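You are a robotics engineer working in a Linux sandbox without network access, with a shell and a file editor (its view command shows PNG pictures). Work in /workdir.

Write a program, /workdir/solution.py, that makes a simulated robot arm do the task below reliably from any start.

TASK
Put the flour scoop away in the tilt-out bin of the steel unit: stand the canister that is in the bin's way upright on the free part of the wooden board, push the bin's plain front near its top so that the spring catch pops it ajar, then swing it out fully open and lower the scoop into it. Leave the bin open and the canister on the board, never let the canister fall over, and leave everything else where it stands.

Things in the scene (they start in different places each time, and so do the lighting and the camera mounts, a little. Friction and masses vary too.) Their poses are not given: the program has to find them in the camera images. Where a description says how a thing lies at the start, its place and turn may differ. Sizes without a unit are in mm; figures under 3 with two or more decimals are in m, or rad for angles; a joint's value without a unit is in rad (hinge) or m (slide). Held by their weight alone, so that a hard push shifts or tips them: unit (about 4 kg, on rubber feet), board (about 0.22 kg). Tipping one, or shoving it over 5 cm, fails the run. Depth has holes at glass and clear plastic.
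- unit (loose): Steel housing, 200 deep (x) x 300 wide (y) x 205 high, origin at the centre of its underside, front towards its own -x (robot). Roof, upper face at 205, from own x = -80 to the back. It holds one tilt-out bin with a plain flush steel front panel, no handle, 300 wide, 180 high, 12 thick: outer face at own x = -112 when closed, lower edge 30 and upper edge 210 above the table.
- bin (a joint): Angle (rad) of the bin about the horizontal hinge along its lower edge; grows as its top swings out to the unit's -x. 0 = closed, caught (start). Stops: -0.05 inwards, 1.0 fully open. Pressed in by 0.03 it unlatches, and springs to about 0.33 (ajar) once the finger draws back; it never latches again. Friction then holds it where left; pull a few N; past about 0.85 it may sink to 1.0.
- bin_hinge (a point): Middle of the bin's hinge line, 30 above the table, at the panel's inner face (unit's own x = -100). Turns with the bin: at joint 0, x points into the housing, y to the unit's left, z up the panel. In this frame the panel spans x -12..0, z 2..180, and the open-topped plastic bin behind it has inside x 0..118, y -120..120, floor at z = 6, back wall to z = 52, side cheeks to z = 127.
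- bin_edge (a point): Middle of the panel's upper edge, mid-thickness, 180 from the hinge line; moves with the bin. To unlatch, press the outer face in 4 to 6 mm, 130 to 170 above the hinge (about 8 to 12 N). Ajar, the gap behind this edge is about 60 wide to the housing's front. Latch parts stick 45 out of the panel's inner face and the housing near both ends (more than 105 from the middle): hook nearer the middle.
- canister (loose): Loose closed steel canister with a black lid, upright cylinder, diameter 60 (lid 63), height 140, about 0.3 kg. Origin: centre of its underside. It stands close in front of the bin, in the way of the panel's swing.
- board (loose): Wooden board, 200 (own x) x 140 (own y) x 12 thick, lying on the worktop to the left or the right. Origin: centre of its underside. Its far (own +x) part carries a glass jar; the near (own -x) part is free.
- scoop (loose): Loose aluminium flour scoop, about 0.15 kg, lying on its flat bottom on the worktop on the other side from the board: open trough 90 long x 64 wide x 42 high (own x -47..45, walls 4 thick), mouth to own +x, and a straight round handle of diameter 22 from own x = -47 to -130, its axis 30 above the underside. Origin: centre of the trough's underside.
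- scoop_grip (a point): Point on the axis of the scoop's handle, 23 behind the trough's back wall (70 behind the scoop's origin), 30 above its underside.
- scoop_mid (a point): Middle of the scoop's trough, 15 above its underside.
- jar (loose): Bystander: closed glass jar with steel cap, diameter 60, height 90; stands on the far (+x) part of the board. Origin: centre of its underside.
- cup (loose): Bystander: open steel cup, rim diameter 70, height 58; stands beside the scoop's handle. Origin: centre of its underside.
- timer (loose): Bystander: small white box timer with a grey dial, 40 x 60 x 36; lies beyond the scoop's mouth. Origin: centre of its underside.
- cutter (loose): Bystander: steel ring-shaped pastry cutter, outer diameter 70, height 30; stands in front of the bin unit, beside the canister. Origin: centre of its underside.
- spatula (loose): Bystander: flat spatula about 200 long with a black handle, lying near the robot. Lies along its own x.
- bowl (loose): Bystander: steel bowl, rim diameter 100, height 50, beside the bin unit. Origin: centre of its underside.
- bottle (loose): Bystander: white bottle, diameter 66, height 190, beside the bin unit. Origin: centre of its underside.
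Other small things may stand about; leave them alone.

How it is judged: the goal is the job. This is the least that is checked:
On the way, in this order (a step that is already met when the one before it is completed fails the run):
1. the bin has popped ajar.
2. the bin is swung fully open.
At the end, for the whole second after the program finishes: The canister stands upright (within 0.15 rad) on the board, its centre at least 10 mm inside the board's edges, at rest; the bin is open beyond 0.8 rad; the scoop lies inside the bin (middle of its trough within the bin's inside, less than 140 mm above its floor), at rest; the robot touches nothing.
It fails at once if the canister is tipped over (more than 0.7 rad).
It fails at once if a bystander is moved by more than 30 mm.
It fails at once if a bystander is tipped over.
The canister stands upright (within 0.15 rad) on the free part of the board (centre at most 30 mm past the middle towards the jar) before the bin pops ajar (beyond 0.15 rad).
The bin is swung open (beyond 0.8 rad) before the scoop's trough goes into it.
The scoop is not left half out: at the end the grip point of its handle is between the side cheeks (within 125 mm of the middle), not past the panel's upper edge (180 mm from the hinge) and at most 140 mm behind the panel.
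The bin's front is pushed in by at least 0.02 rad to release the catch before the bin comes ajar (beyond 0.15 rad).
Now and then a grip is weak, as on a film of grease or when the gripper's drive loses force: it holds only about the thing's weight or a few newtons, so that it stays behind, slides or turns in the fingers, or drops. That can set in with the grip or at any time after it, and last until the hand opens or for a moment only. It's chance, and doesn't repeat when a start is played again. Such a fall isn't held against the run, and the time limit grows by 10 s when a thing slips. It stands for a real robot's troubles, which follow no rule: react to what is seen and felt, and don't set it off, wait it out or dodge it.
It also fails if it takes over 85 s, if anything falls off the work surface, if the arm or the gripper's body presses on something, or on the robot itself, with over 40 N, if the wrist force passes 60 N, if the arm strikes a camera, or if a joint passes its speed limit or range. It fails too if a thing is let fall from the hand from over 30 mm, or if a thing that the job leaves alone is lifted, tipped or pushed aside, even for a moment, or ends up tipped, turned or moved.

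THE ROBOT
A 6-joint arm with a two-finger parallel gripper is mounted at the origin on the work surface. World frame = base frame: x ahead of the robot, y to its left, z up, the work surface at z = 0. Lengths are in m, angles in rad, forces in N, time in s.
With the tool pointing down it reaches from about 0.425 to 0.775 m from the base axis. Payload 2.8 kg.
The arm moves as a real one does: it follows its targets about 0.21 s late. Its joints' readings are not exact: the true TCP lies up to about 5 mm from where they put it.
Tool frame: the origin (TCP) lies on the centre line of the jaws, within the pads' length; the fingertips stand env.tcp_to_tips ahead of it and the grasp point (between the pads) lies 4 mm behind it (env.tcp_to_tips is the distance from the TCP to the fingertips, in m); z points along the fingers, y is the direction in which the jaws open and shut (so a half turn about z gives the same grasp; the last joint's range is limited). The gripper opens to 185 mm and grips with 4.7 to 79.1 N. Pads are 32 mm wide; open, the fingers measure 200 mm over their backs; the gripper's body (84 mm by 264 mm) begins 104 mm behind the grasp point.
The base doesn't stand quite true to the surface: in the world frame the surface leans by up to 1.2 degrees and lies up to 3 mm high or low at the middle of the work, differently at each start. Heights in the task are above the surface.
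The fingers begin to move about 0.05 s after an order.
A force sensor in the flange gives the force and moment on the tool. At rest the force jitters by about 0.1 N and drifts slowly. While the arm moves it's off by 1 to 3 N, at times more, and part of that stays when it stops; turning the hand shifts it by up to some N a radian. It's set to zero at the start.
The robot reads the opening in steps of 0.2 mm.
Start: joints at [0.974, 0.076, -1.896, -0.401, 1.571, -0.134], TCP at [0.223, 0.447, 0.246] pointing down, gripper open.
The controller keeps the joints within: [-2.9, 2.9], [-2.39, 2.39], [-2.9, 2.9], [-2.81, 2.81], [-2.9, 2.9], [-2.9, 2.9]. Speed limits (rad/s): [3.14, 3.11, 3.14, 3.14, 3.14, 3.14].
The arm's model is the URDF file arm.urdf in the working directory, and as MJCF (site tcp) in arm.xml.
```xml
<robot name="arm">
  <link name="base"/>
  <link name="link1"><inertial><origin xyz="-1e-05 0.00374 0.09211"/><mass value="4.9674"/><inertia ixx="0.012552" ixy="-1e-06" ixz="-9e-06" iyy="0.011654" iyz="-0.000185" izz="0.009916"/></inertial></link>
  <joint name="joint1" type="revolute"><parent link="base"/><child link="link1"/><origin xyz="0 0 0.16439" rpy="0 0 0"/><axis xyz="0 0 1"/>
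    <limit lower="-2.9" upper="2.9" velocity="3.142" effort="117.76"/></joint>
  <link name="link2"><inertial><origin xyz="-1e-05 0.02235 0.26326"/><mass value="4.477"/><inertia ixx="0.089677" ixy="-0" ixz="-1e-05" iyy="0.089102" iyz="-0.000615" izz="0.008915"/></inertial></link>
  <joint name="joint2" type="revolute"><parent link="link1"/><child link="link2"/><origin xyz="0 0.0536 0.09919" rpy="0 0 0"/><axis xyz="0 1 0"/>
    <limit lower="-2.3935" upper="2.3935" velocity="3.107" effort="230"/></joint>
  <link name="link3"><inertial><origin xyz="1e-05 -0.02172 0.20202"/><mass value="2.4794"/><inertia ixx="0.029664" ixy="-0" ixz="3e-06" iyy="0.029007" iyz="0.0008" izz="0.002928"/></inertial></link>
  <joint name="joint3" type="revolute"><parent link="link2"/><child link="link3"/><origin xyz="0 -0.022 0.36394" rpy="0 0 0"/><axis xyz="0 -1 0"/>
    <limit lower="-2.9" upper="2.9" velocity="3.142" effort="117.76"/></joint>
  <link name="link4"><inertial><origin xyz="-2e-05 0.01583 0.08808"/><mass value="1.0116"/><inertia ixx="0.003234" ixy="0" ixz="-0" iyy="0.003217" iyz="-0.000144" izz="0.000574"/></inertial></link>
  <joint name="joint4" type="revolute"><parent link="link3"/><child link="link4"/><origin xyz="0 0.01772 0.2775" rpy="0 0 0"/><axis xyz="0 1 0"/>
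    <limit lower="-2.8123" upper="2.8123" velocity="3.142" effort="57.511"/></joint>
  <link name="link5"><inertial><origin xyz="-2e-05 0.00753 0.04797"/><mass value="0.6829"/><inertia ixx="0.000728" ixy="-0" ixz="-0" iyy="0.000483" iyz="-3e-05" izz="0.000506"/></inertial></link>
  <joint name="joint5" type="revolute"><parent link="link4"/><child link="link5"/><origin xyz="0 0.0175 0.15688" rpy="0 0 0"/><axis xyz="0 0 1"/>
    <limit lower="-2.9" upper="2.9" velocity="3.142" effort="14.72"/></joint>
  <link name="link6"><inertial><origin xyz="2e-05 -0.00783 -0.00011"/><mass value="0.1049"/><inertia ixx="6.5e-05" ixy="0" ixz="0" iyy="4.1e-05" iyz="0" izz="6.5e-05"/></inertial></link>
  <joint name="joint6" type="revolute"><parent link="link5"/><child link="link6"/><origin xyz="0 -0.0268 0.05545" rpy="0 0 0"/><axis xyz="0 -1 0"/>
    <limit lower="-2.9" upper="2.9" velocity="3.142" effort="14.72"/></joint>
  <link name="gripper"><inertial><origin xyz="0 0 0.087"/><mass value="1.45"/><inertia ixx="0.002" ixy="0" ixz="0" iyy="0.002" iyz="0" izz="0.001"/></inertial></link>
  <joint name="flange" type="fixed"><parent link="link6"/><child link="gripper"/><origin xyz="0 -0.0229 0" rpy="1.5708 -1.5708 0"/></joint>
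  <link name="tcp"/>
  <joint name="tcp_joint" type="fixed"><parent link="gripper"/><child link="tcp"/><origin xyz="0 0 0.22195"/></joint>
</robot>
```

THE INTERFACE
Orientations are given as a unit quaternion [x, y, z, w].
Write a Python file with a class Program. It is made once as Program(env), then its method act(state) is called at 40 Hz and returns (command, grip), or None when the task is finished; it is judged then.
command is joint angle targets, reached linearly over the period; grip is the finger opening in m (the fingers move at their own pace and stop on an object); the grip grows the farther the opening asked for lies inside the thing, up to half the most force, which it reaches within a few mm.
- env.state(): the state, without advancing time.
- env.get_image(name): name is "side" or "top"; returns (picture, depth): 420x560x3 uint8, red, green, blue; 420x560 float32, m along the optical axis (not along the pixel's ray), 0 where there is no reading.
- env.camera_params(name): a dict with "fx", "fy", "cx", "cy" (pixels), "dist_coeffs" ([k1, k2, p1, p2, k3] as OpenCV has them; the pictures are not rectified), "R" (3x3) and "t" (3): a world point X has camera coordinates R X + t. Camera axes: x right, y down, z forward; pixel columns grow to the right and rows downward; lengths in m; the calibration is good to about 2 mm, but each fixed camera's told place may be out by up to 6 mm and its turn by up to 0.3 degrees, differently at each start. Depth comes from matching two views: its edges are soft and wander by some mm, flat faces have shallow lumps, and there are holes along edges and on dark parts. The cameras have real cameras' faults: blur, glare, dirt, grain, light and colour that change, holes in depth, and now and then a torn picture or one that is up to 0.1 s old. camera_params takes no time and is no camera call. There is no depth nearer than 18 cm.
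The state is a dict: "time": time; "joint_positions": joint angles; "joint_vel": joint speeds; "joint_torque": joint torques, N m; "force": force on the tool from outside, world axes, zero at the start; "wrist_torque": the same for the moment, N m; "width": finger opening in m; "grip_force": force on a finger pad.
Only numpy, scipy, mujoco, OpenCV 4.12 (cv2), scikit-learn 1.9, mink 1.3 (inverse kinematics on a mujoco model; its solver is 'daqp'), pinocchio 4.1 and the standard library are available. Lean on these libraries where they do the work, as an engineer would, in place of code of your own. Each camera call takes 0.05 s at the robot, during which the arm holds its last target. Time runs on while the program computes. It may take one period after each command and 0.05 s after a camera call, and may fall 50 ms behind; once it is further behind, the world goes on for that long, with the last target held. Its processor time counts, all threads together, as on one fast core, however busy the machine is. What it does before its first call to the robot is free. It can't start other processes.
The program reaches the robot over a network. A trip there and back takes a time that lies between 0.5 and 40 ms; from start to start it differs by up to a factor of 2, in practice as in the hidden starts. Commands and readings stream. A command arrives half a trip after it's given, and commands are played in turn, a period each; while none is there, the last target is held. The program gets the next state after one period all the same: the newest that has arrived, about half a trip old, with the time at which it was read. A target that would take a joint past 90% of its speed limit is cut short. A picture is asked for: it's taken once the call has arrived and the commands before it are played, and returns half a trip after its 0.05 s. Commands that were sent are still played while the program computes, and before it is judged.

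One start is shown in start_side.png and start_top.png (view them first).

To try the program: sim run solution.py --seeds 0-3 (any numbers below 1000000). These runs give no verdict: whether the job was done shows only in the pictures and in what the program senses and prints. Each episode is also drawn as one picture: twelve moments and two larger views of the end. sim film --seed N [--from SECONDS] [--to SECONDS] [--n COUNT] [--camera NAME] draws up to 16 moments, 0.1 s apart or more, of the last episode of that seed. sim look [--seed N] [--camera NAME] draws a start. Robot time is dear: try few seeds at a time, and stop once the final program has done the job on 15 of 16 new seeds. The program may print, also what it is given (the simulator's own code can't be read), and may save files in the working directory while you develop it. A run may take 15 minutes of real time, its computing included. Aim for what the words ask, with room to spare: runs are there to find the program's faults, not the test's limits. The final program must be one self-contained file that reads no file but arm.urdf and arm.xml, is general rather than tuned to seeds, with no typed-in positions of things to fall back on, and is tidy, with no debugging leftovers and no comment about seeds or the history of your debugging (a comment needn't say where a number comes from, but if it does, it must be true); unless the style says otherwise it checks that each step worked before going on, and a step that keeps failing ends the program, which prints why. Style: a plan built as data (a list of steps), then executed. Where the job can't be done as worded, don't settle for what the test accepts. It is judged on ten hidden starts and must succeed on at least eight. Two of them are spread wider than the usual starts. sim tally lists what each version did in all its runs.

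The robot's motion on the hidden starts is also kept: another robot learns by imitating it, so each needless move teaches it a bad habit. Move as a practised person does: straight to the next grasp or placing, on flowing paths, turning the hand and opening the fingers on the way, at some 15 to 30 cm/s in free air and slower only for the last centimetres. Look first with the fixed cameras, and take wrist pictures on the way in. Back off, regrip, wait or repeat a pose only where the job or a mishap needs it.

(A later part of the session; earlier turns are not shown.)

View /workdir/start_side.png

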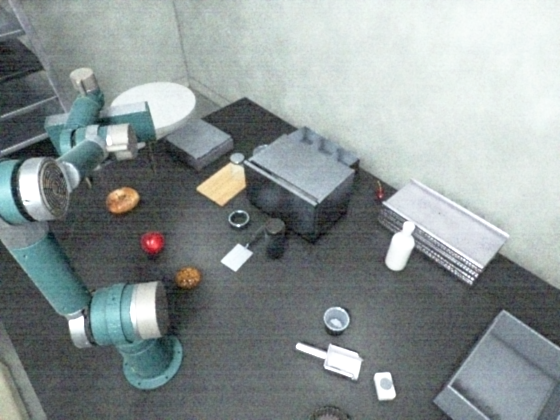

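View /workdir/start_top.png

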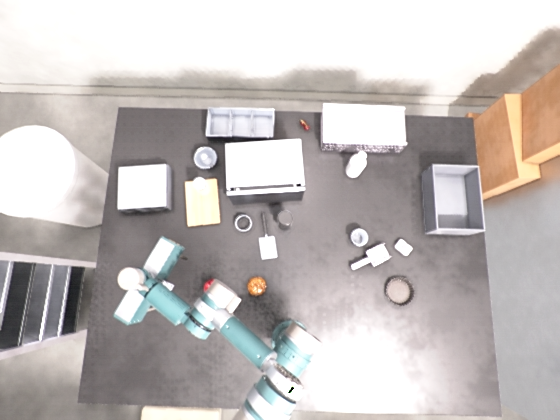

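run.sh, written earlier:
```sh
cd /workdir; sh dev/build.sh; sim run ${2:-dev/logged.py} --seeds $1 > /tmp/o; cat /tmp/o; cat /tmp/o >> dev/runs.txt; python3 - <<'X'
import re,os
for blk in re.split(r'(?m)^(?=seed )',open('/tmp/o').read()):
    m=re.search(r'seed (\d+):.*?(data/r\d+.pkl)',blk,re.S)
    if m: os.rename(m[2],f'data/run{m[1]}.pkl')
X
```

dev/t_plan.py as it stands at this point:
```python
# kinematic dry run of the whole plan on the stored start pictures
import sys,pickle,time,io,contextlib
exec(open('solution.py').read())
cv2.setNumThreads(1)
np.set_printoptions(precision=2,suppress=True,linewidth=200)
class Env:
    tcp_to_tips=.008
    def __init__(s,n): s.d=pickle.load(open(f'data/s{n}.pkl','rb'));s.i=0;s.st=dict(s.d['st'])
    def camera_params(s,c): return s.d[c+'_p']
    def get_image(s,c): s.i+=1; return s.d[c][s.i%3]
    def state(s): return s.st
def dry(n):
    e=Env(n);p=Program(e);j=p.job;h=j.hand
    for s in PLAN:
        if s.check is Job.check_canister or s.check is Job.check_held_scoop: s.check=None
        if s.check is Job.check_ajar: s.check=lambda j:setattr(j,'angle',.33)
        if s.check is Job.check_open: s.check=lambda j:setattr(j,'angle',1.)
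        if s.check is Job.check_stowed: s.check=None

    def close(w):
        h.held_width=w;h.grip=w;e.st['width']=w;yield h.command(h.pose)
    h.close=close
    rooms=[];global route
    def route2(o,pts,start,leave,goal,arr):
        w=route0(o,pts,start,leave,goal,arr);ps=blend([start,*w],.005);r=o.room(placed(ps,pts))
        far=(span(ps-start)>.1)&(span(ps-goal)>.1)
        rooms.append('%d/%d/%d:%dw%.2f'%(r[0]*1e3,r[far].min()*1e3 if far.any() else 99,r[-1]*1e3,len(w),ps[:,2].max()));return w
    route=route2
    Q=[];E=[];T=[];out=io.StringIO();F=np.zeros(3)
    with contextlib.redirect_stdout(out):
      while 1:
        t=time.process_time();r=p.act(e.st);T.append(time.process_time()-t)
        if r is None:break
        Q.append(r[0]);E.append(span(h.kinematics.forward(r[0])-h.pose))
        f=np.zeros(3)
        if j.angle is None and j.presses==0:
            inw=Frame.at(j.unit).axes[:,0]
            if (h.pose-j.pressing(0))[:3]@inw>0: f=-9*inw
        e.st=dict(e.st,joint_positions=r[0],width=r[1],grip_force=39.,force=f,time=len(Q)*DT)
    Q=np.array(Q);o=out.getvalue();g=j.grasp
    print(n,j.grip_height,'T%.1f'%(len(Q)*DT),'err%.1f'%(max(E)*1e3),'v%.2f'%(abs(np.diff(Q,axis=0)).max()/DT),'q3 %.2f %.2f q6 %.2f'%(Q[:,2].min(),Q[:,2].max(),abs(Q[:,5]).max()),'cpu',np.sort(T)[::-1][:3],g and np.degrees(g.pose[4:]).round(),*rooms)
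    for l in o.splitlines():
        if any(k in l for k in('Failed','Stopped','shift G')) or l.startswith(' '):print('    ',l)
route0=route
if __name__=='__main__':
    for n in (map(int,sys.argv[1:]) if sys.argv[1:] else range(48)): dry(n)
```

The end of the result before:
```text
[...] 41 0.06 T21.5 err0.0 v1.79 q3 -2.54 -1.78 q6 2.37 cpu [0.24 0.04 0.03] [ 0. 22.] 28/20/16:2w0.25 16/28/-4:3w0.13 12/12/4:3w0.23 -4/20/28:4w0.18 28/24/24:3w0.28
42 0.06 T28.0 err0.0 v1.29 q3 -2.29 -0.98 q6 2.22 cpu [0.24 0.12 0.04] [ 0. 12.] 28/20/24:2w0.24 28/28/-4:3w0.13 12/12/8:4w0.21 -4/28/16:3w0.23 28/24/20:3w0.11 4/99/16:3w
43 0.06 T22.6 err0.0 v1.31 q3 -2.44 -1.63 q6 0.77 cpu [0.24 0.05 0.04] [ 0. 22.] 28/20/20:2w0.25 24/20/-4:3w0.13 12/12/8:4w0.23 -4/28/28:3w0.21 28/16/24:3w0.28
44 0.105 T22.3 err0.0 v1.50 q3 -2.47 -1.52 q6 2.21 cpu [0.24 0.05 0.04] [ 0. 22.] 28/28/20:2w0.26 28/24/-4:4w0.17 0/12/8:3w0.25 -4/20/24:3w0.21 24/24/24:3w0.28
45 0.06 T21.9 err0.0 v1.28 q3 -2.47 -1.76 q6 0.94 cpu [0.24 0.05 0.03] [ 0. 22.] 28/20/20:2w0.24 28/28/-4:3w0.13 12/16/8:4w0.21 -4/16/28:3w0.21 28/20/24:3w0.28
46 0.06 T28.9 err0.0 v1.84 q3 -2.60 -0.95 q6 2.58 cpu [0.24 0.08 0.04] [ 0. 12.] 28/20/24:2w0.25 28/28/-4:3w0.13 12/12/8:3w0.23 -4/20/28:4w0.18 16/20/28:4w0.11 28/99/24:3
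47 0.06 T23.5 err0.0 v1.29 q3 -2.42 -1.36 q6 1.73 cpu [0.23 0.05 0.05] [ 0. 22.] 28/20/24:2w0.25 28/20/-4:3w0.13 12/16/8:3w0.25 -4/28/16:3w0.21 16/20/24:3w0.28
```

```bash
cd /workdir && echo '{24:[(0.022,1.2,0.15,0.0219)], 9:[(0.022,1.2,0.125,0.0219)]}' > dev/inject.txt; sh dev/run.sh 9,24 dev/x.py
```

```text
seed 9: ran (26.0 s, 0.42 s of it while the program computed)
  peaks (forces smoothed over 0.04 s; joint_speed as a share of its limit): {'wrist_N': 12.2, 'joint_speed': 0.46}
  printed:
    pivot False 0.0
    Done: the canister is on the board and the scoop lies in the open bin.
    data/r1799223258616945815.pkl
seed 24: ran (24.83 s, 0.42 s of it while the program computed)
  peaks (forces smoothed over 0.04 s; joint_speed as a share of its limit): {'wrist_N': 12.33, 'joint_speed': 0.34}
  printed:
    pivot False 0.0
    Done: the canister is on the board and the scoop lies in the open bin.
    data/r1799223258613326903.pkl
seed 9 drawn, picture: /workdir/pics/film_73_9.png
seed 24 drawn, picture: /workdir/pics/film_73_24.png
2 run
```

```bash
cd /workdir && cat > dev/t_pivot.py <<'X'
import sys
src=open('dev/t_plan.py').read().split("if __name__")[0].replace("or s.check is Job.check_held_scoop","")
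exec(src)
for deg in (20,40,60,80):
    def refit_held_scoop(p,h,deg=deg):
        return h.moved(Frame(rot("y",h.frame.axes[1,1]*np.radians(deg)),np.zeros(3)))
    chk=Job.check_held_scoop
    for s in PLAN:
        if s.name.startswith('carry'):
            def c(j):
                a=j.placement;chk(j);print(' ',deg,'replanned' if j.placement is not a else 'kept',j.placement)
            s.check=c
    for n in (2,24): dry(n)
X
OMP_NUM_THREADS=1 OPENBLAS_NUM_THREADS=1 python3 dev/t_pivot.py | cut -c1-110; cp solution.py dev/final1.py; sh dev/run.sh 100-103 solution.py
```

```text
2 0.06 T21.5 err0.0 v1.93 q3 -2.44 -1.62 q6 0.59 cpu [0.23 0.03 0.02] [ 0. 22.] 28/20/20:2w0.24 28/28/-4:3w0.1
       20 replanned [ 0.5  -0.04  0.13 -0.25  0.    0.16]
24 0.06 T22.2 err0.0 v1.89 q3 -2.47 -1.41 q6 1.82 cpu [0.24 0.06 0.06] [ 0. 22.] 28/16/20:2w0.25 28/20/-4:3w0.
       20 replanned [ 0.47 -0.05  0.13  0.01  0.    0.16]
2 0.06 T22.3 err2.5 v2.11 q3 -2.66 -1.62 q6 0.59 cpu [0.24 0.03 0.02] [ 0. 22.] 28/20/20:2w0.24 28/28/-4:3w0.1
       40 replanned [ 0.5  -0.04  0.13 -0.25  0.    0.51]
24 0.06 T22.5 err2.5 v2.19 q3 -2.59 -1.41 q6 1.82 cpu [0.24 0.06 0.06] [ 0. 22.] 28/16/20:2w0.25 28/20/-4:3w0.
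       40 replanned [ 0.48 -0.05  0.15  0.01  0.    0.34]
2 0.06 T22.1 err2.5 v2.11 q3 -2.55 -1.62 q6 0.59 cpu [0.25 0.03 0.02] [ 0. 22.] 28/20/20:2w0.24 28/28/-4:3w0.1
       60 replanned [ 0.52 -0.05  0.16 -0.25  0.    0.51]
24 0.06 T22.8 err2.5 v2.19 q3 -2.68 -1.41 q6 1.82 cpu [0.24 0.06 0.05] [ 0. 22.] 28/16/20:2w0.25 28/20/-4:3w0.
       60 replanned [ 0.49 -0.05  0.16  0.01  0.    0.51]
2 0.06 T22.0 err2.5 v2.19 q3 -2.44 -1.62 q6 0.59 cpu [0.23 0.03 0.02] [ 0. 22.] 28/20/20:2w0.24 28/28/-4:3w0.1
       80 replanned [ 0.56 -0.06  0.18 -0.25  0.    0.51]
24 0.06 T22.7 err2.5 v2.16 q3 -2.55 -1.41 q6 1.82 cpu [0.23 0.06 0.06] [ 0. 22.] 28/16/20:2w0.25 28/20/-4:3w0.
       80 replanned [ 0.53 -0.05  0.18  0.01  0.    0.51]
seed 100: ran (25.44 s, 0.3 s of it while the program computed)
  peaks (forces smoothed over 0.04 s; joint_speed as a share of its limit): {'wrist_N': 11.9, 'joint_speed': 0.33}
  printed:
    Done: the canister is on the board and the scoop lies in the open bin.
seed 101: ran (31.51 s, 0.62 s of it while the program computed)
  peaks (forces smoothed over 0.04 s; joint_speed as a share of its limit): {'wrist_N': 12.92, 'joint_speed': 0.38}
  printed:
    Failed to carry the scoop over the bin: it slipped out of the fingers. Trying again.
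    Done: the canister is on the board and the scoop lies in the open bin.
seed 102: ran (24.96 s, 0.33 s of it while the program computed)
  peaks (forces smoothed over 0.04 s; joint_speed as a share of its limit): {'wrist_N': 12.34, 'joint_speed': 0.34}
  printed:
    Done: the canister is on the board and the scoop lies in the open bin.
seed 103: ran (26.29 s, 0.35 s of it while the program computed)
  peaks (forces smoothed over 0.04 s; joint_speed as a share of its limit): {'wrist_N': 11.16, 'joint_speed': 0.62}
  printed:
    Done: the canister is on the board and the scoop lies in the open bin.
seed 100 drawn, picture: /workdir/pics/film_77_100.png
seed 101 drawn, picture: /workdir/pics/film_77_101.png
seed 102 drawn, picture: /workdir/pics/film_77_102.png
seed 103 drawn, picture: /workdir/pics/film_77_103.png
4 run
```

View /workdir/pics/film_77_100.png

View /workdir/pics/film_77_101.png

View /workdir/pics/film_77_102.png

View /workdir/pics/film_77_103.png

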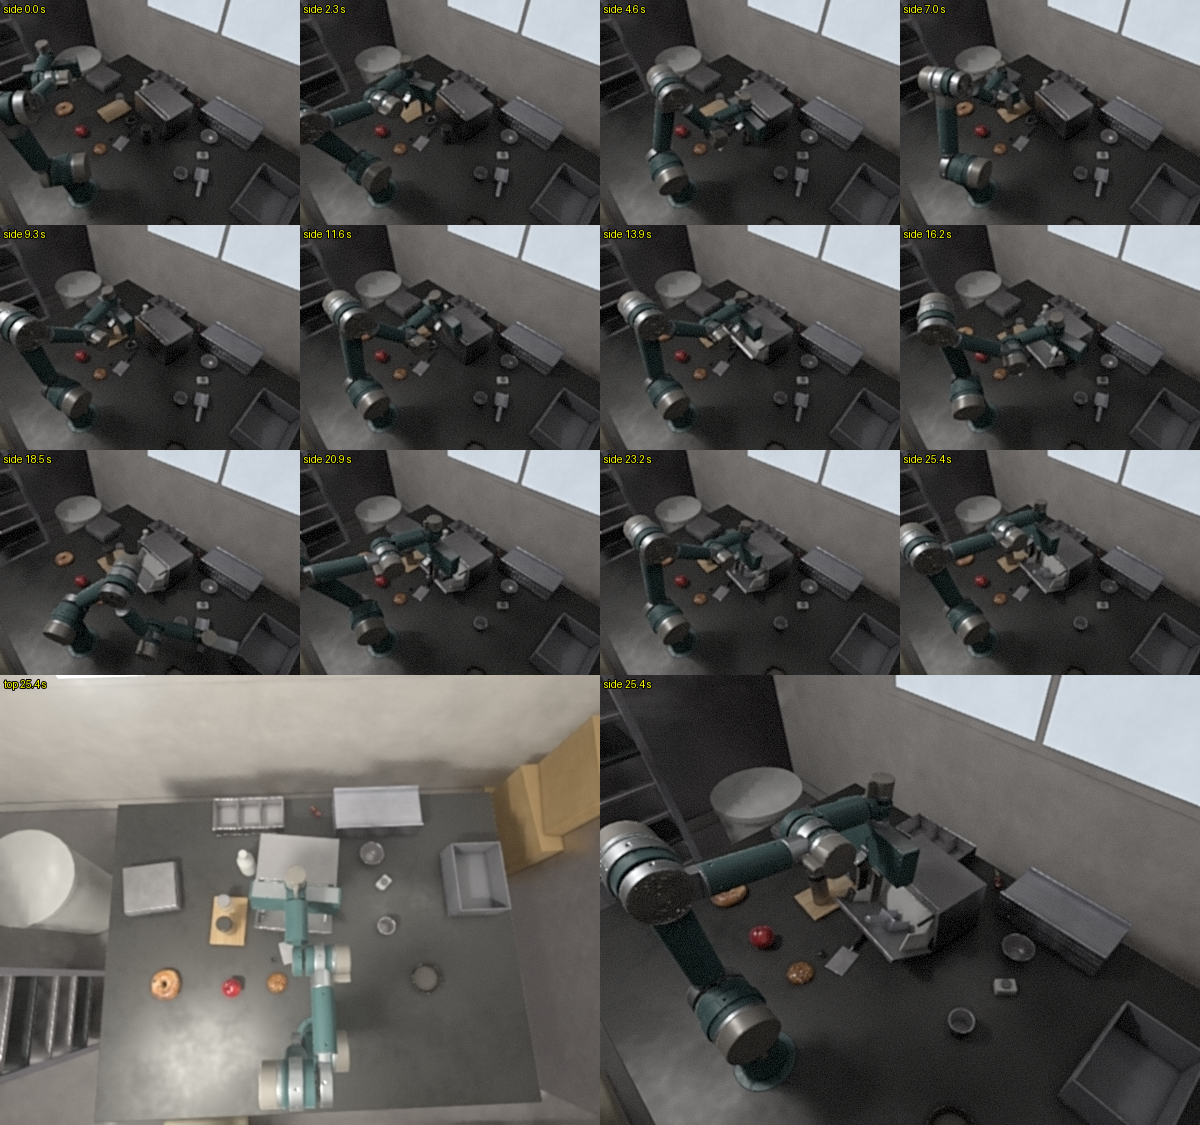

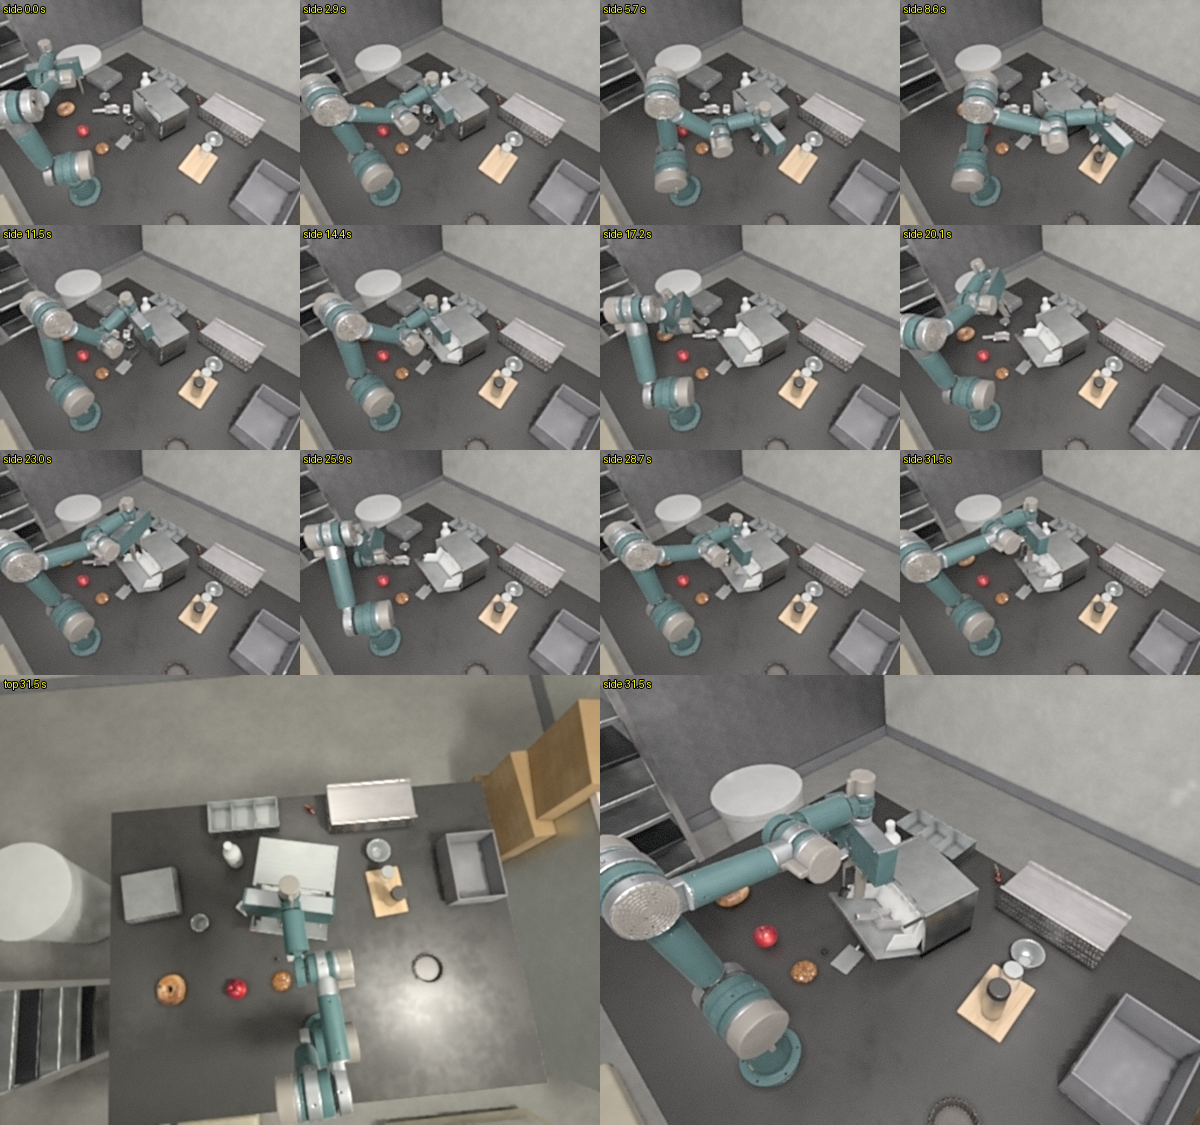

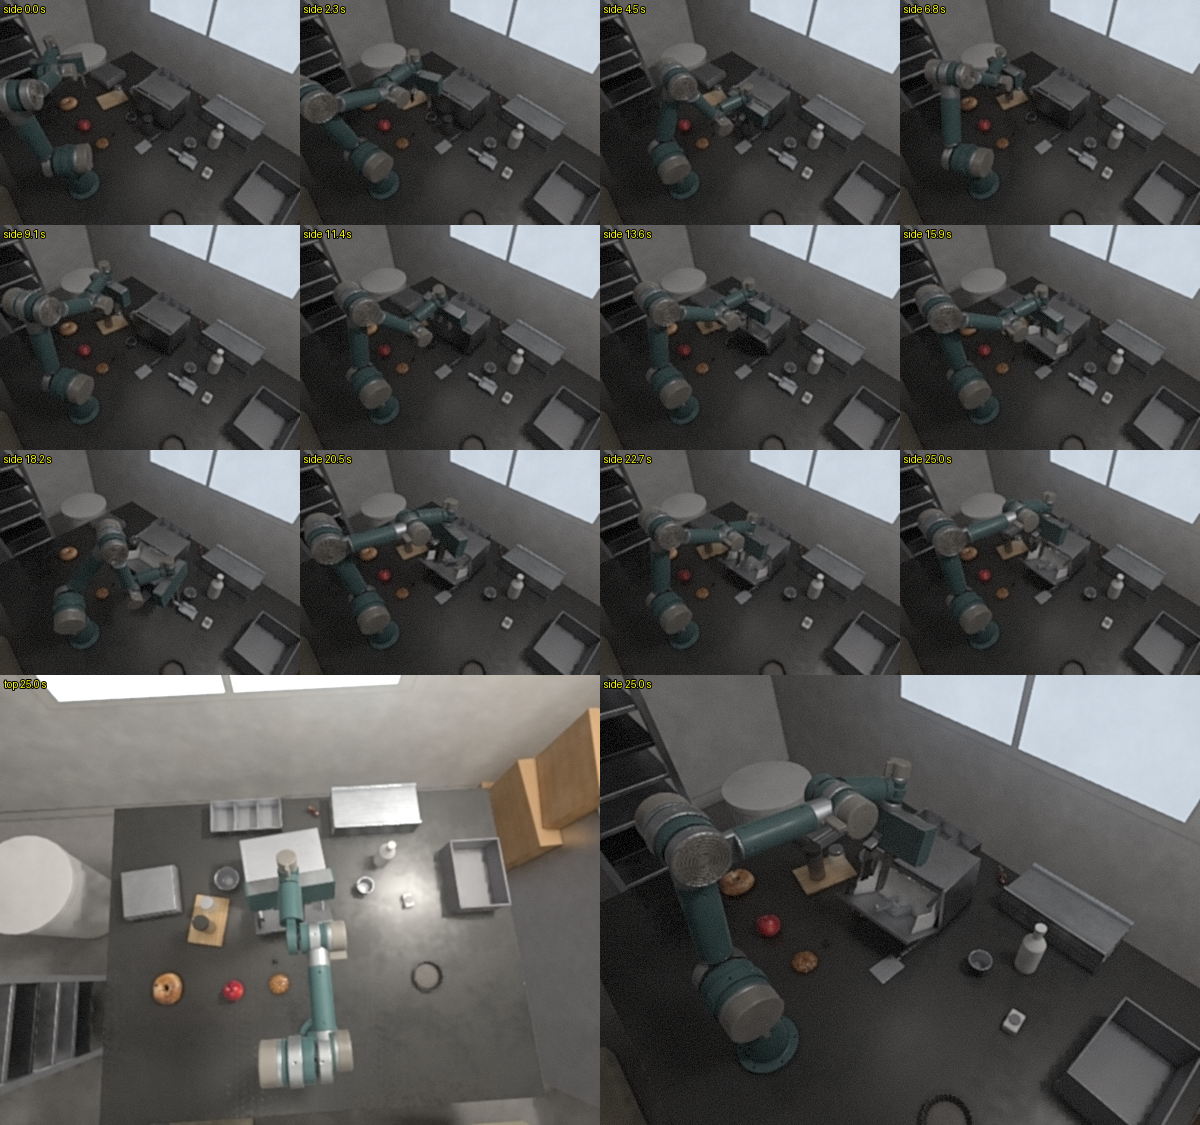

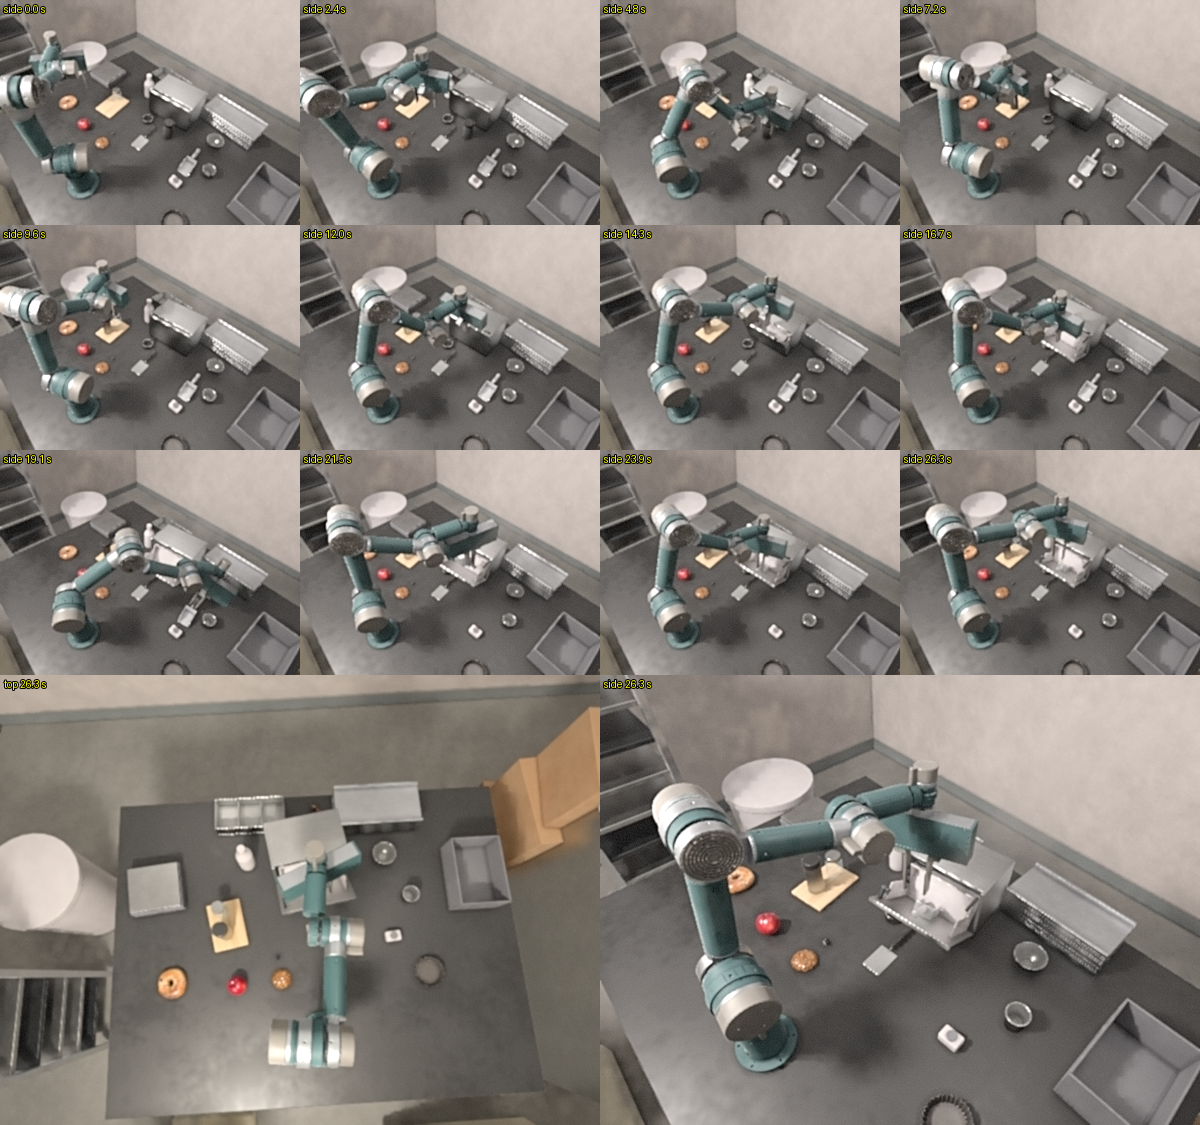

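```bash
cd /workdir && sim film --seed 101 --from 18.0 --to 20.2 --n 12 --camera side; sh dev/run.sh 104-107 solution.py
```

```text
picture: /workdir/pics/part_6_101.png
seed 104: ran (26.09 s, 0.28 s of it while the program computed)
  peaks (forces smoothed over 0.04 s; joint_speed as a share of its limit): {'wrist_N': 11.77, 'joint_speed': 0.33}
  printed:
    Done: the canister is on the board and the scoop lies in the open bin.
seed 105: ran (24.56 s, 0.28 s of it while the program computed)
  peaks (forces smoothed over 0.04 s; joint_speed as a share of its limit): {'wrist_N': 12.23, 'joint_speed': 0.44}
  printed:
    Done: the canister is on the board and the scoop lies in the open bin.
seed 106: ran (34.46 s, 0.43 s of it while the program computed)
  peaks (forces smoothed over 0.04 s; joint_speed as a share of its limit): {'wrist_N': 12.67, 'joint_speed': 0.48}
  printed:
    Done: the canister is on the board and the scoop lies in the open bin.
seed 107: ran (25.02 s, 0.29 s of it while the program computed)
  peaks (forces smoothed over 0.04 s; joint_speed as a share of its limit): {'wrist_N': 12.16, 'joint_speed': 0.4}
  printed:
    Done: the canister is on the board and the scoop lies in the open bin.
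seed 104 drawn, picture: /workdir/pics/film_81_104.png
seed 105 drawn, picture: /workdir/pics/film_81_105.png
seed 106 drawn, picture: /workdir/pics/film_81_106.png
seed 107 drawn, picture: /workdir/pics/film_81_107.png
4 run
```

View /workdir/pics/part_6_101.png

View /workdir/pics/film_81_104.png

View /workdir/pics/film_81_105.png

View /workdir/pics/film_81_106.png

View /workdir/pics/film_81_107.png

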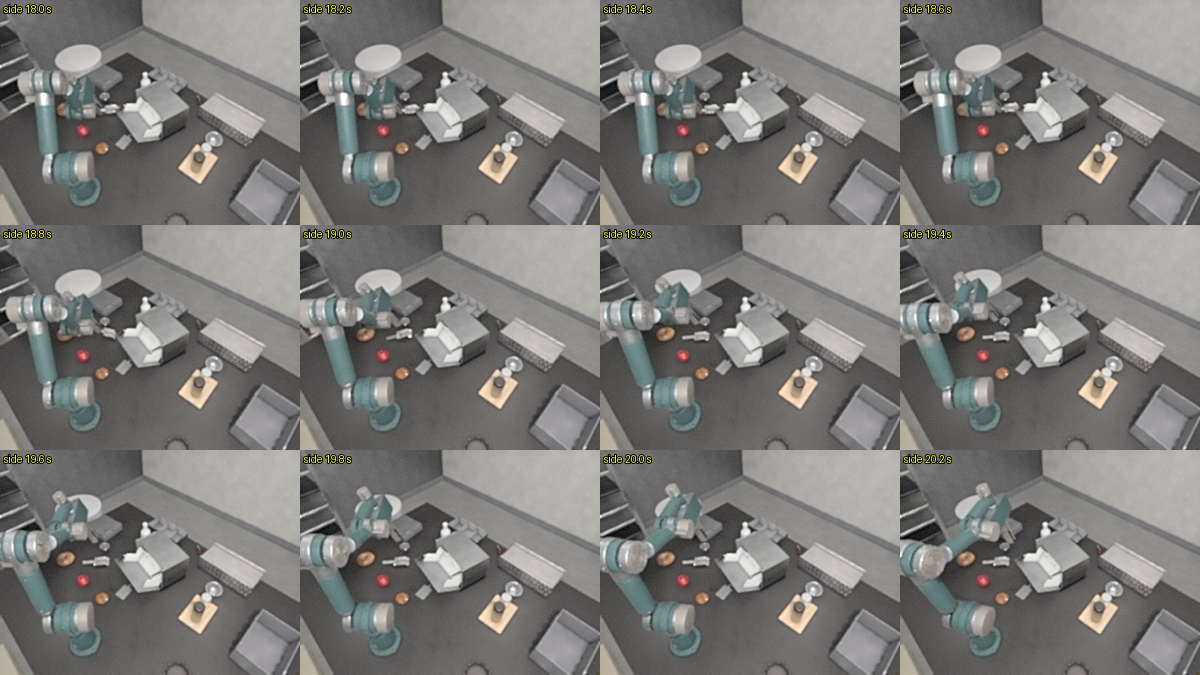

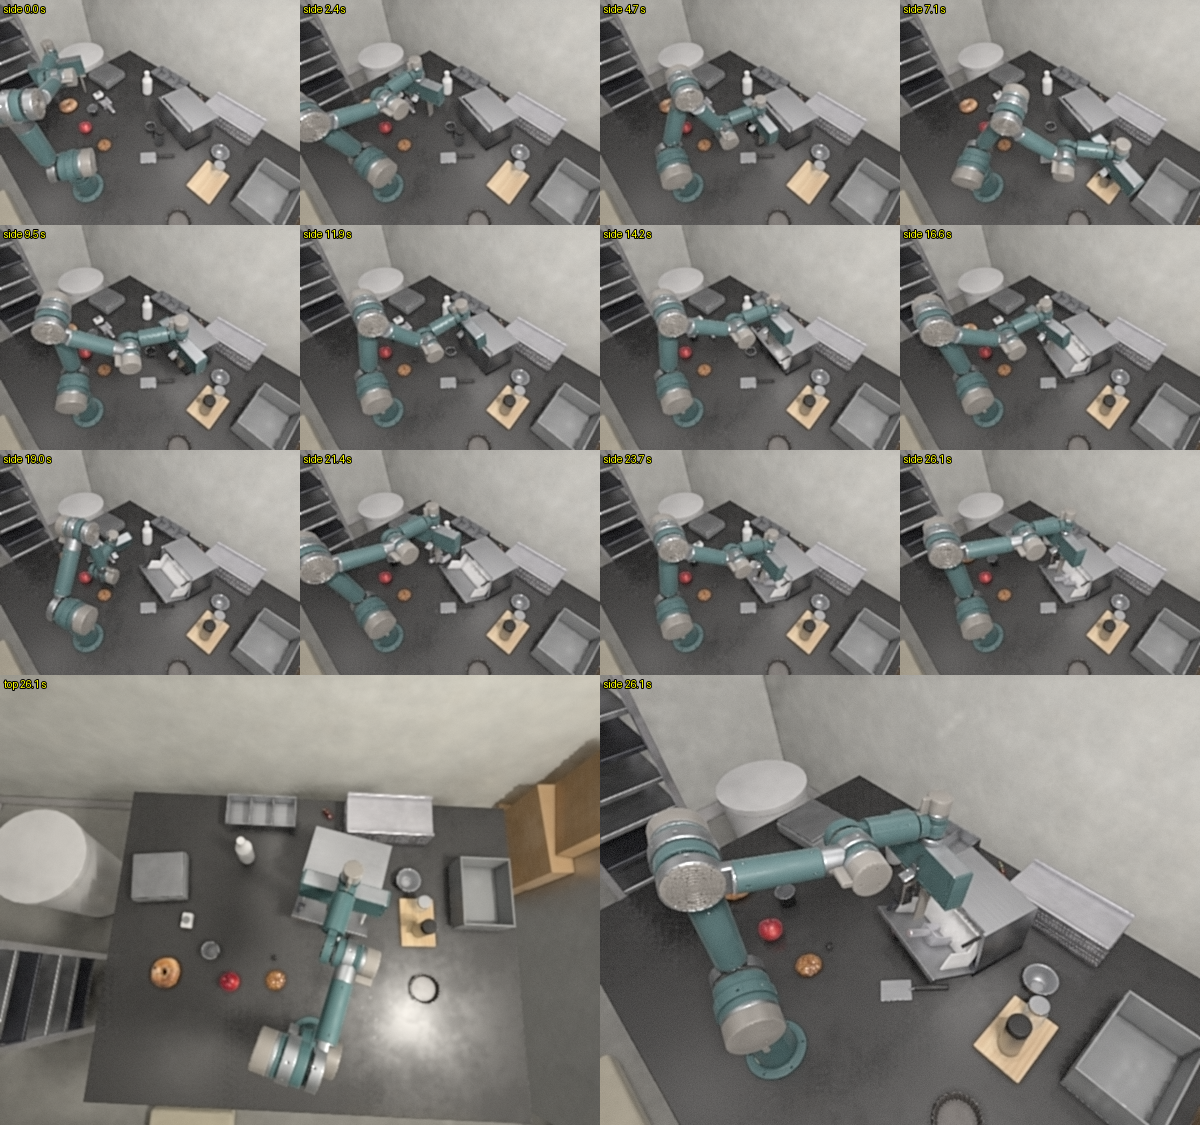

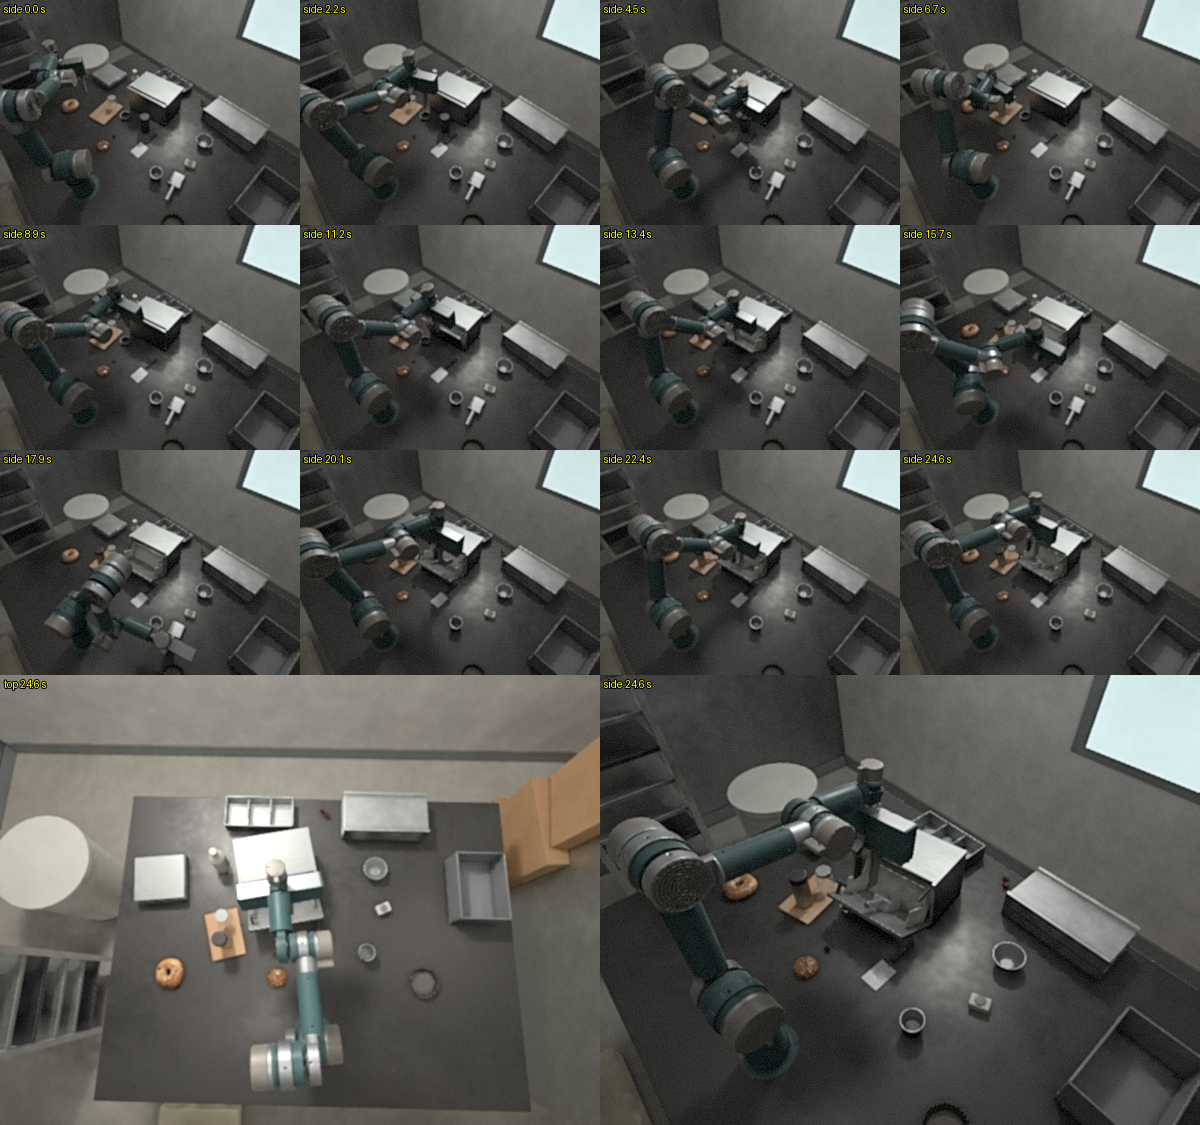

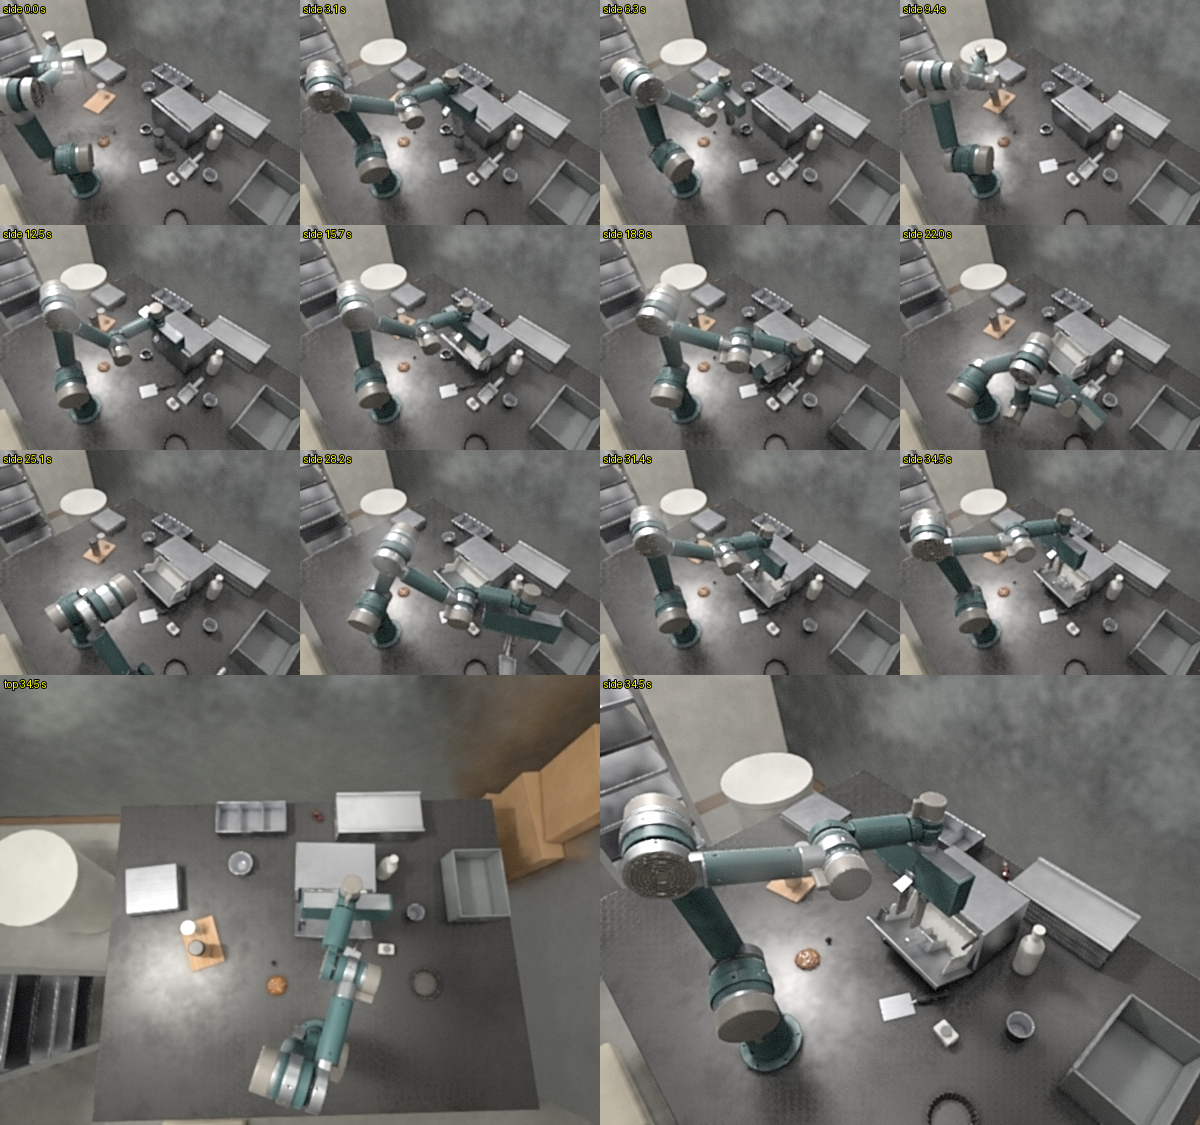

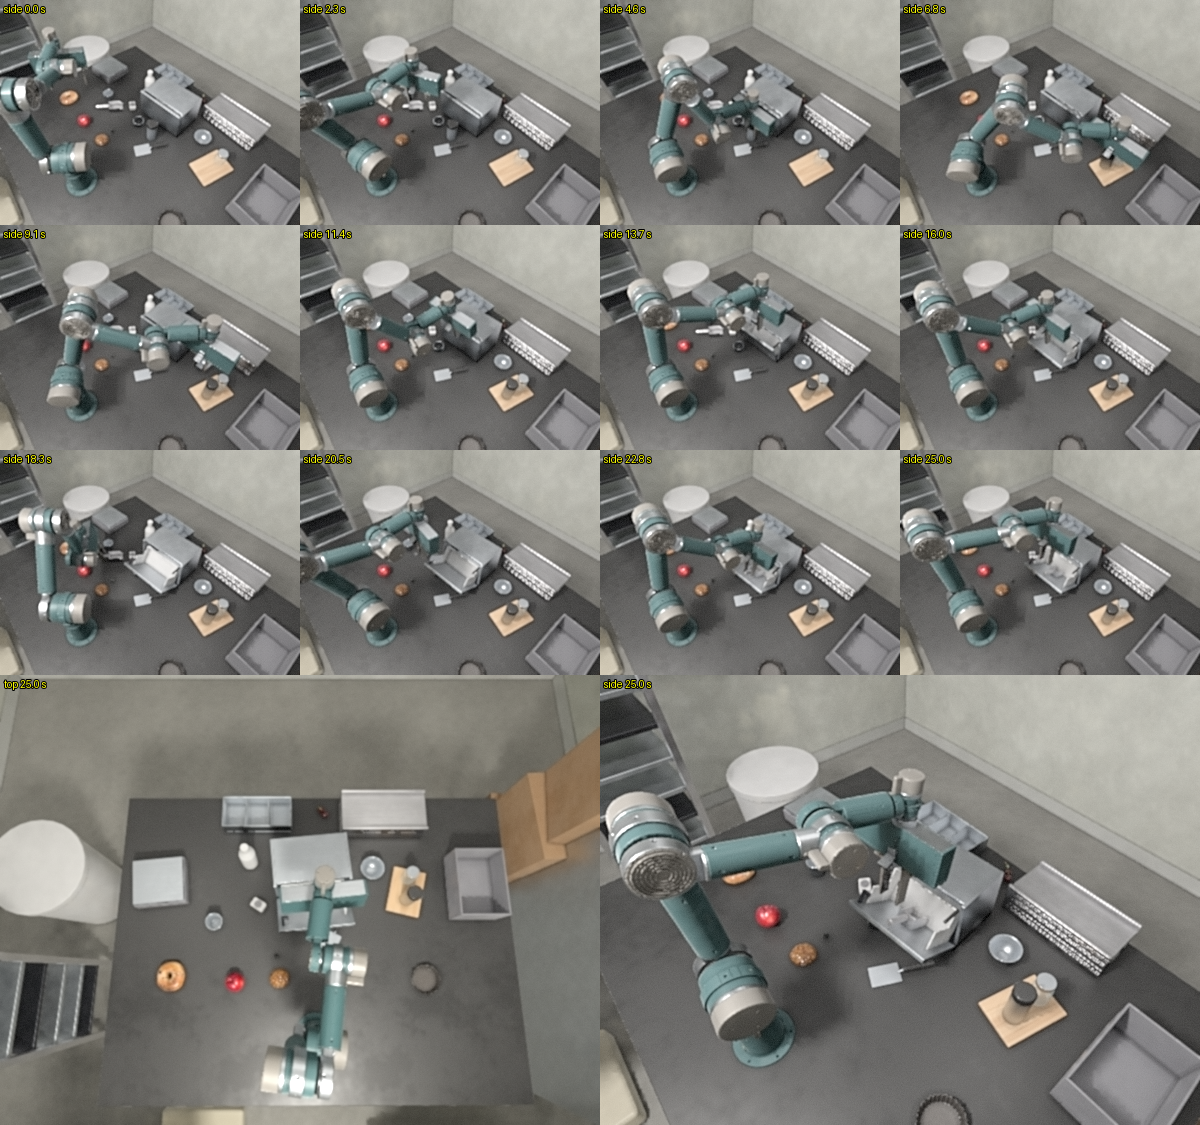

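```bash
cd /workdir && ls -lt data/run*.pkl | awk '{print $6,$7,$8,$9}'; cat > dev/t_drag.py <<'X'
import sys,pickle,glob
exec(open('solution.py').read())
np.set_printoptions(precision=2,suppress=True,linewidth=220)
K=Kinematics()
for f in sorted(glob.glob('data/run*.pkl')):
    d=pickle.load(open(f,'rb'));L=d['log']
    K.table=Frame(d['rot'],d['off']) if 'off' in d else K.table
    w=np.array([l[0]['width'] for l in L]);g=np.array([l[0]['grip_force'] for l in L])
    F=np.array([l[0]['force'] for l in L]);M=np.array([l[0]['wrist_torque'] for l in L])
    P=np.array([K.forward(l[0]['joint_positions']) for l in L[:700]])
    held=(abs(w-.06)<.003)&(g>1);held[700:]=0
    lab,n=ndimage.label(held)
    for k in range(1,n+1):
        i=np.flatnonzero(lab==k)
        if len(i)<30: continue
        b=slice(i[0]-8,i[0]-3);z0=P[i[0],2]
        c=i[(P[i,2]>z0+.02)&(apart(P[i],P[i[0]])>.005)&(apart(P[i],P[i[-1]])>.03)]
        if len(c)<5: continue
        sm=lambda A:ndimage.uniform_filter1d(A,4,axis=0)
        dM=sm(M)[c]-M[b].mean(0);dF=sm(F)[c]-F[b].mean(0)
        v=P[c+1,:2]-P[c-1,:2];v/=np.linalg.norm(v,axis=1)[:,None]
        drag=dM[:,1]*v[:,0]-dM[:,0]*v[:,1]
        print(f[5:],'z0 %.2f'%z0,'Fz min/med/max %.1f %.1f %.1f'%(dF[:,2].min(),np.median(dF[:,2]),dF[:,2].max()),'drag',drag[::4])
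X
python3 dev/t_drag.py
```

```text
Jan 6 08:14 data/run24.pkl
Jan 6 08:14 data/run9.pkl
Jan 6 08:10 data/run7.pkl
Jan 6 08:04 data/run22.pkl
Jan 6 08:02 data/run5.pkl
Jan 6 08:02 data/run11.pkl
Jan 6 08:01 data/run14.pkl
Jan 6 08:01 data/run39.pkl
Jan 6 08:01 data/run42.pkl
Jan 6 08:01 data/run3.pkl
Jan 6 07:57 data/run1.pkl
Jan 6 07:57 data/run0.pkl
Jan 6 07:57 data/run2.pkl
run0.pkl z0 0.11 Fz min/med/max -4.7 -3.9 -3.1 drag [ 0.08  0.07  0.09  0.12  0.05  0.03  0.03  0.   -0.    0.    0.01  0.02 -0.01  0.02  0.02 -0.    0.03  0.02  0.02  0.03 -0.04 -0.1 ]
run1.pkl z0 0.11 Fz min/med/max -3.7 -3.0 -2.5 drag [ 0.07  0.06  0.07  0.09  0.04  0.01 -0.01 -0.02 -0.02 -0.01 -0.01 -0.02 -0.01 -0.02 -0.01 -0.02 -0.09 -0.14]
run11.pkl z0 0.11 Fz min/med/max -4.9 -4.1 -3.3 drag [ 0.15  0.12  0.05  0.01  0.   -0.   -0.   -0.01 -0.02 -0.11]
run14.pkl z0 0.11 Fz min/med/max -3.3 -2.6 -1.7 drag [ 0.16  0.15  0.07  0.04  0.03  0.    0.01 -0.    0.01  0.01 -0.01 -0.   -0.01 -0.05 -0.11]
run2.pkl z0 0.11 Fz min/med/max -5.6 -5.0 -4.2 drag [ 0.11  0.09  0.1   0.12  0.07  0.04  0.01  0.01  0.01  0.01 -0.03 -0.09 -0.1 ]
run22.pkl z0 0.11 Fz min/med/max -5.0 -4.2 -3.0 drag [ 0.21  0.19  0.12  0.06  0.04  0.03  0.03  0.03  0.03  0.03  0.02  0.02 -0.06]
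run24.pkl z0 0.06 Fz min/med/max -4.2 -3.3 -2.6 drag [ 0.17  0.14  0.06  0.02  0.02  0.02  0.02 -0.    0.01 -0.03 -0.08]
run3.pkl z0 0.11 Fz min/med/max -5.1 -4.4 -2.8 drag [ 0.17  0.14  0.18  0.03  0.01  0.04  0.    0.04  0.04  0.01 -0.    0.01  0.   -0.01  0.01  0.01  0.02  0.01  0.01 -0.03 -0.13]
run39.pkl z0 0.11 Fz min/med/max -5.3 -4.2 -3.1 drag [ 0.19  0.16  0.13  0.06  0.01  0.01  0.01  0.01  0.01  0.01  0.01  0.01  0.01  0.01 -0.    0.01  0.01  0.   -0.   -0.08]
run42.pkl z0 0.11 Fz min/med/max -2.7 -2.1 -0.9 drag [ 0.15  0.14  0.08  0.02  0.03  0.02  0.01 -0.    0.    0.    0.02  0.01  0.03  0.03 -0.04]
run5.pkl z0 0.11 Fz min/med/max -3.9 -3.0 -1.8 drag [ 0.17  0.21  0.14  0.06  0.01  0.02 -0.    0.03  0.04  0.05  0.05  0.01  0.01 -0.03 -0.1 ]
run7.pkl z0 0.06 Fz min/med/max -3.0 -2.6 -2.2 drag [0.08 0.08 0.1 ]
run7.pkl z0 0.06 Fz min/med/max -3.3 -2.6 -1.5 drag [ 0.06  0.05  0.09  0.05  0.03  0.03  0.03  0.01  0.03  0.01  0.04  0.03  0.03 -0.01 -0.06]
run9.pkl z0 0.06 Fz min/med/max -4.4 -3.7 -2.8 drag [ 0.16  0.14  0.07  0.05  0.01  0.   -0.    0.    0.01  0.    0.    0.    0.   -0.    0.01 -0.    0.   -0.   -0.    0.   -0.01 -0.   -0.03 -0.09]
```

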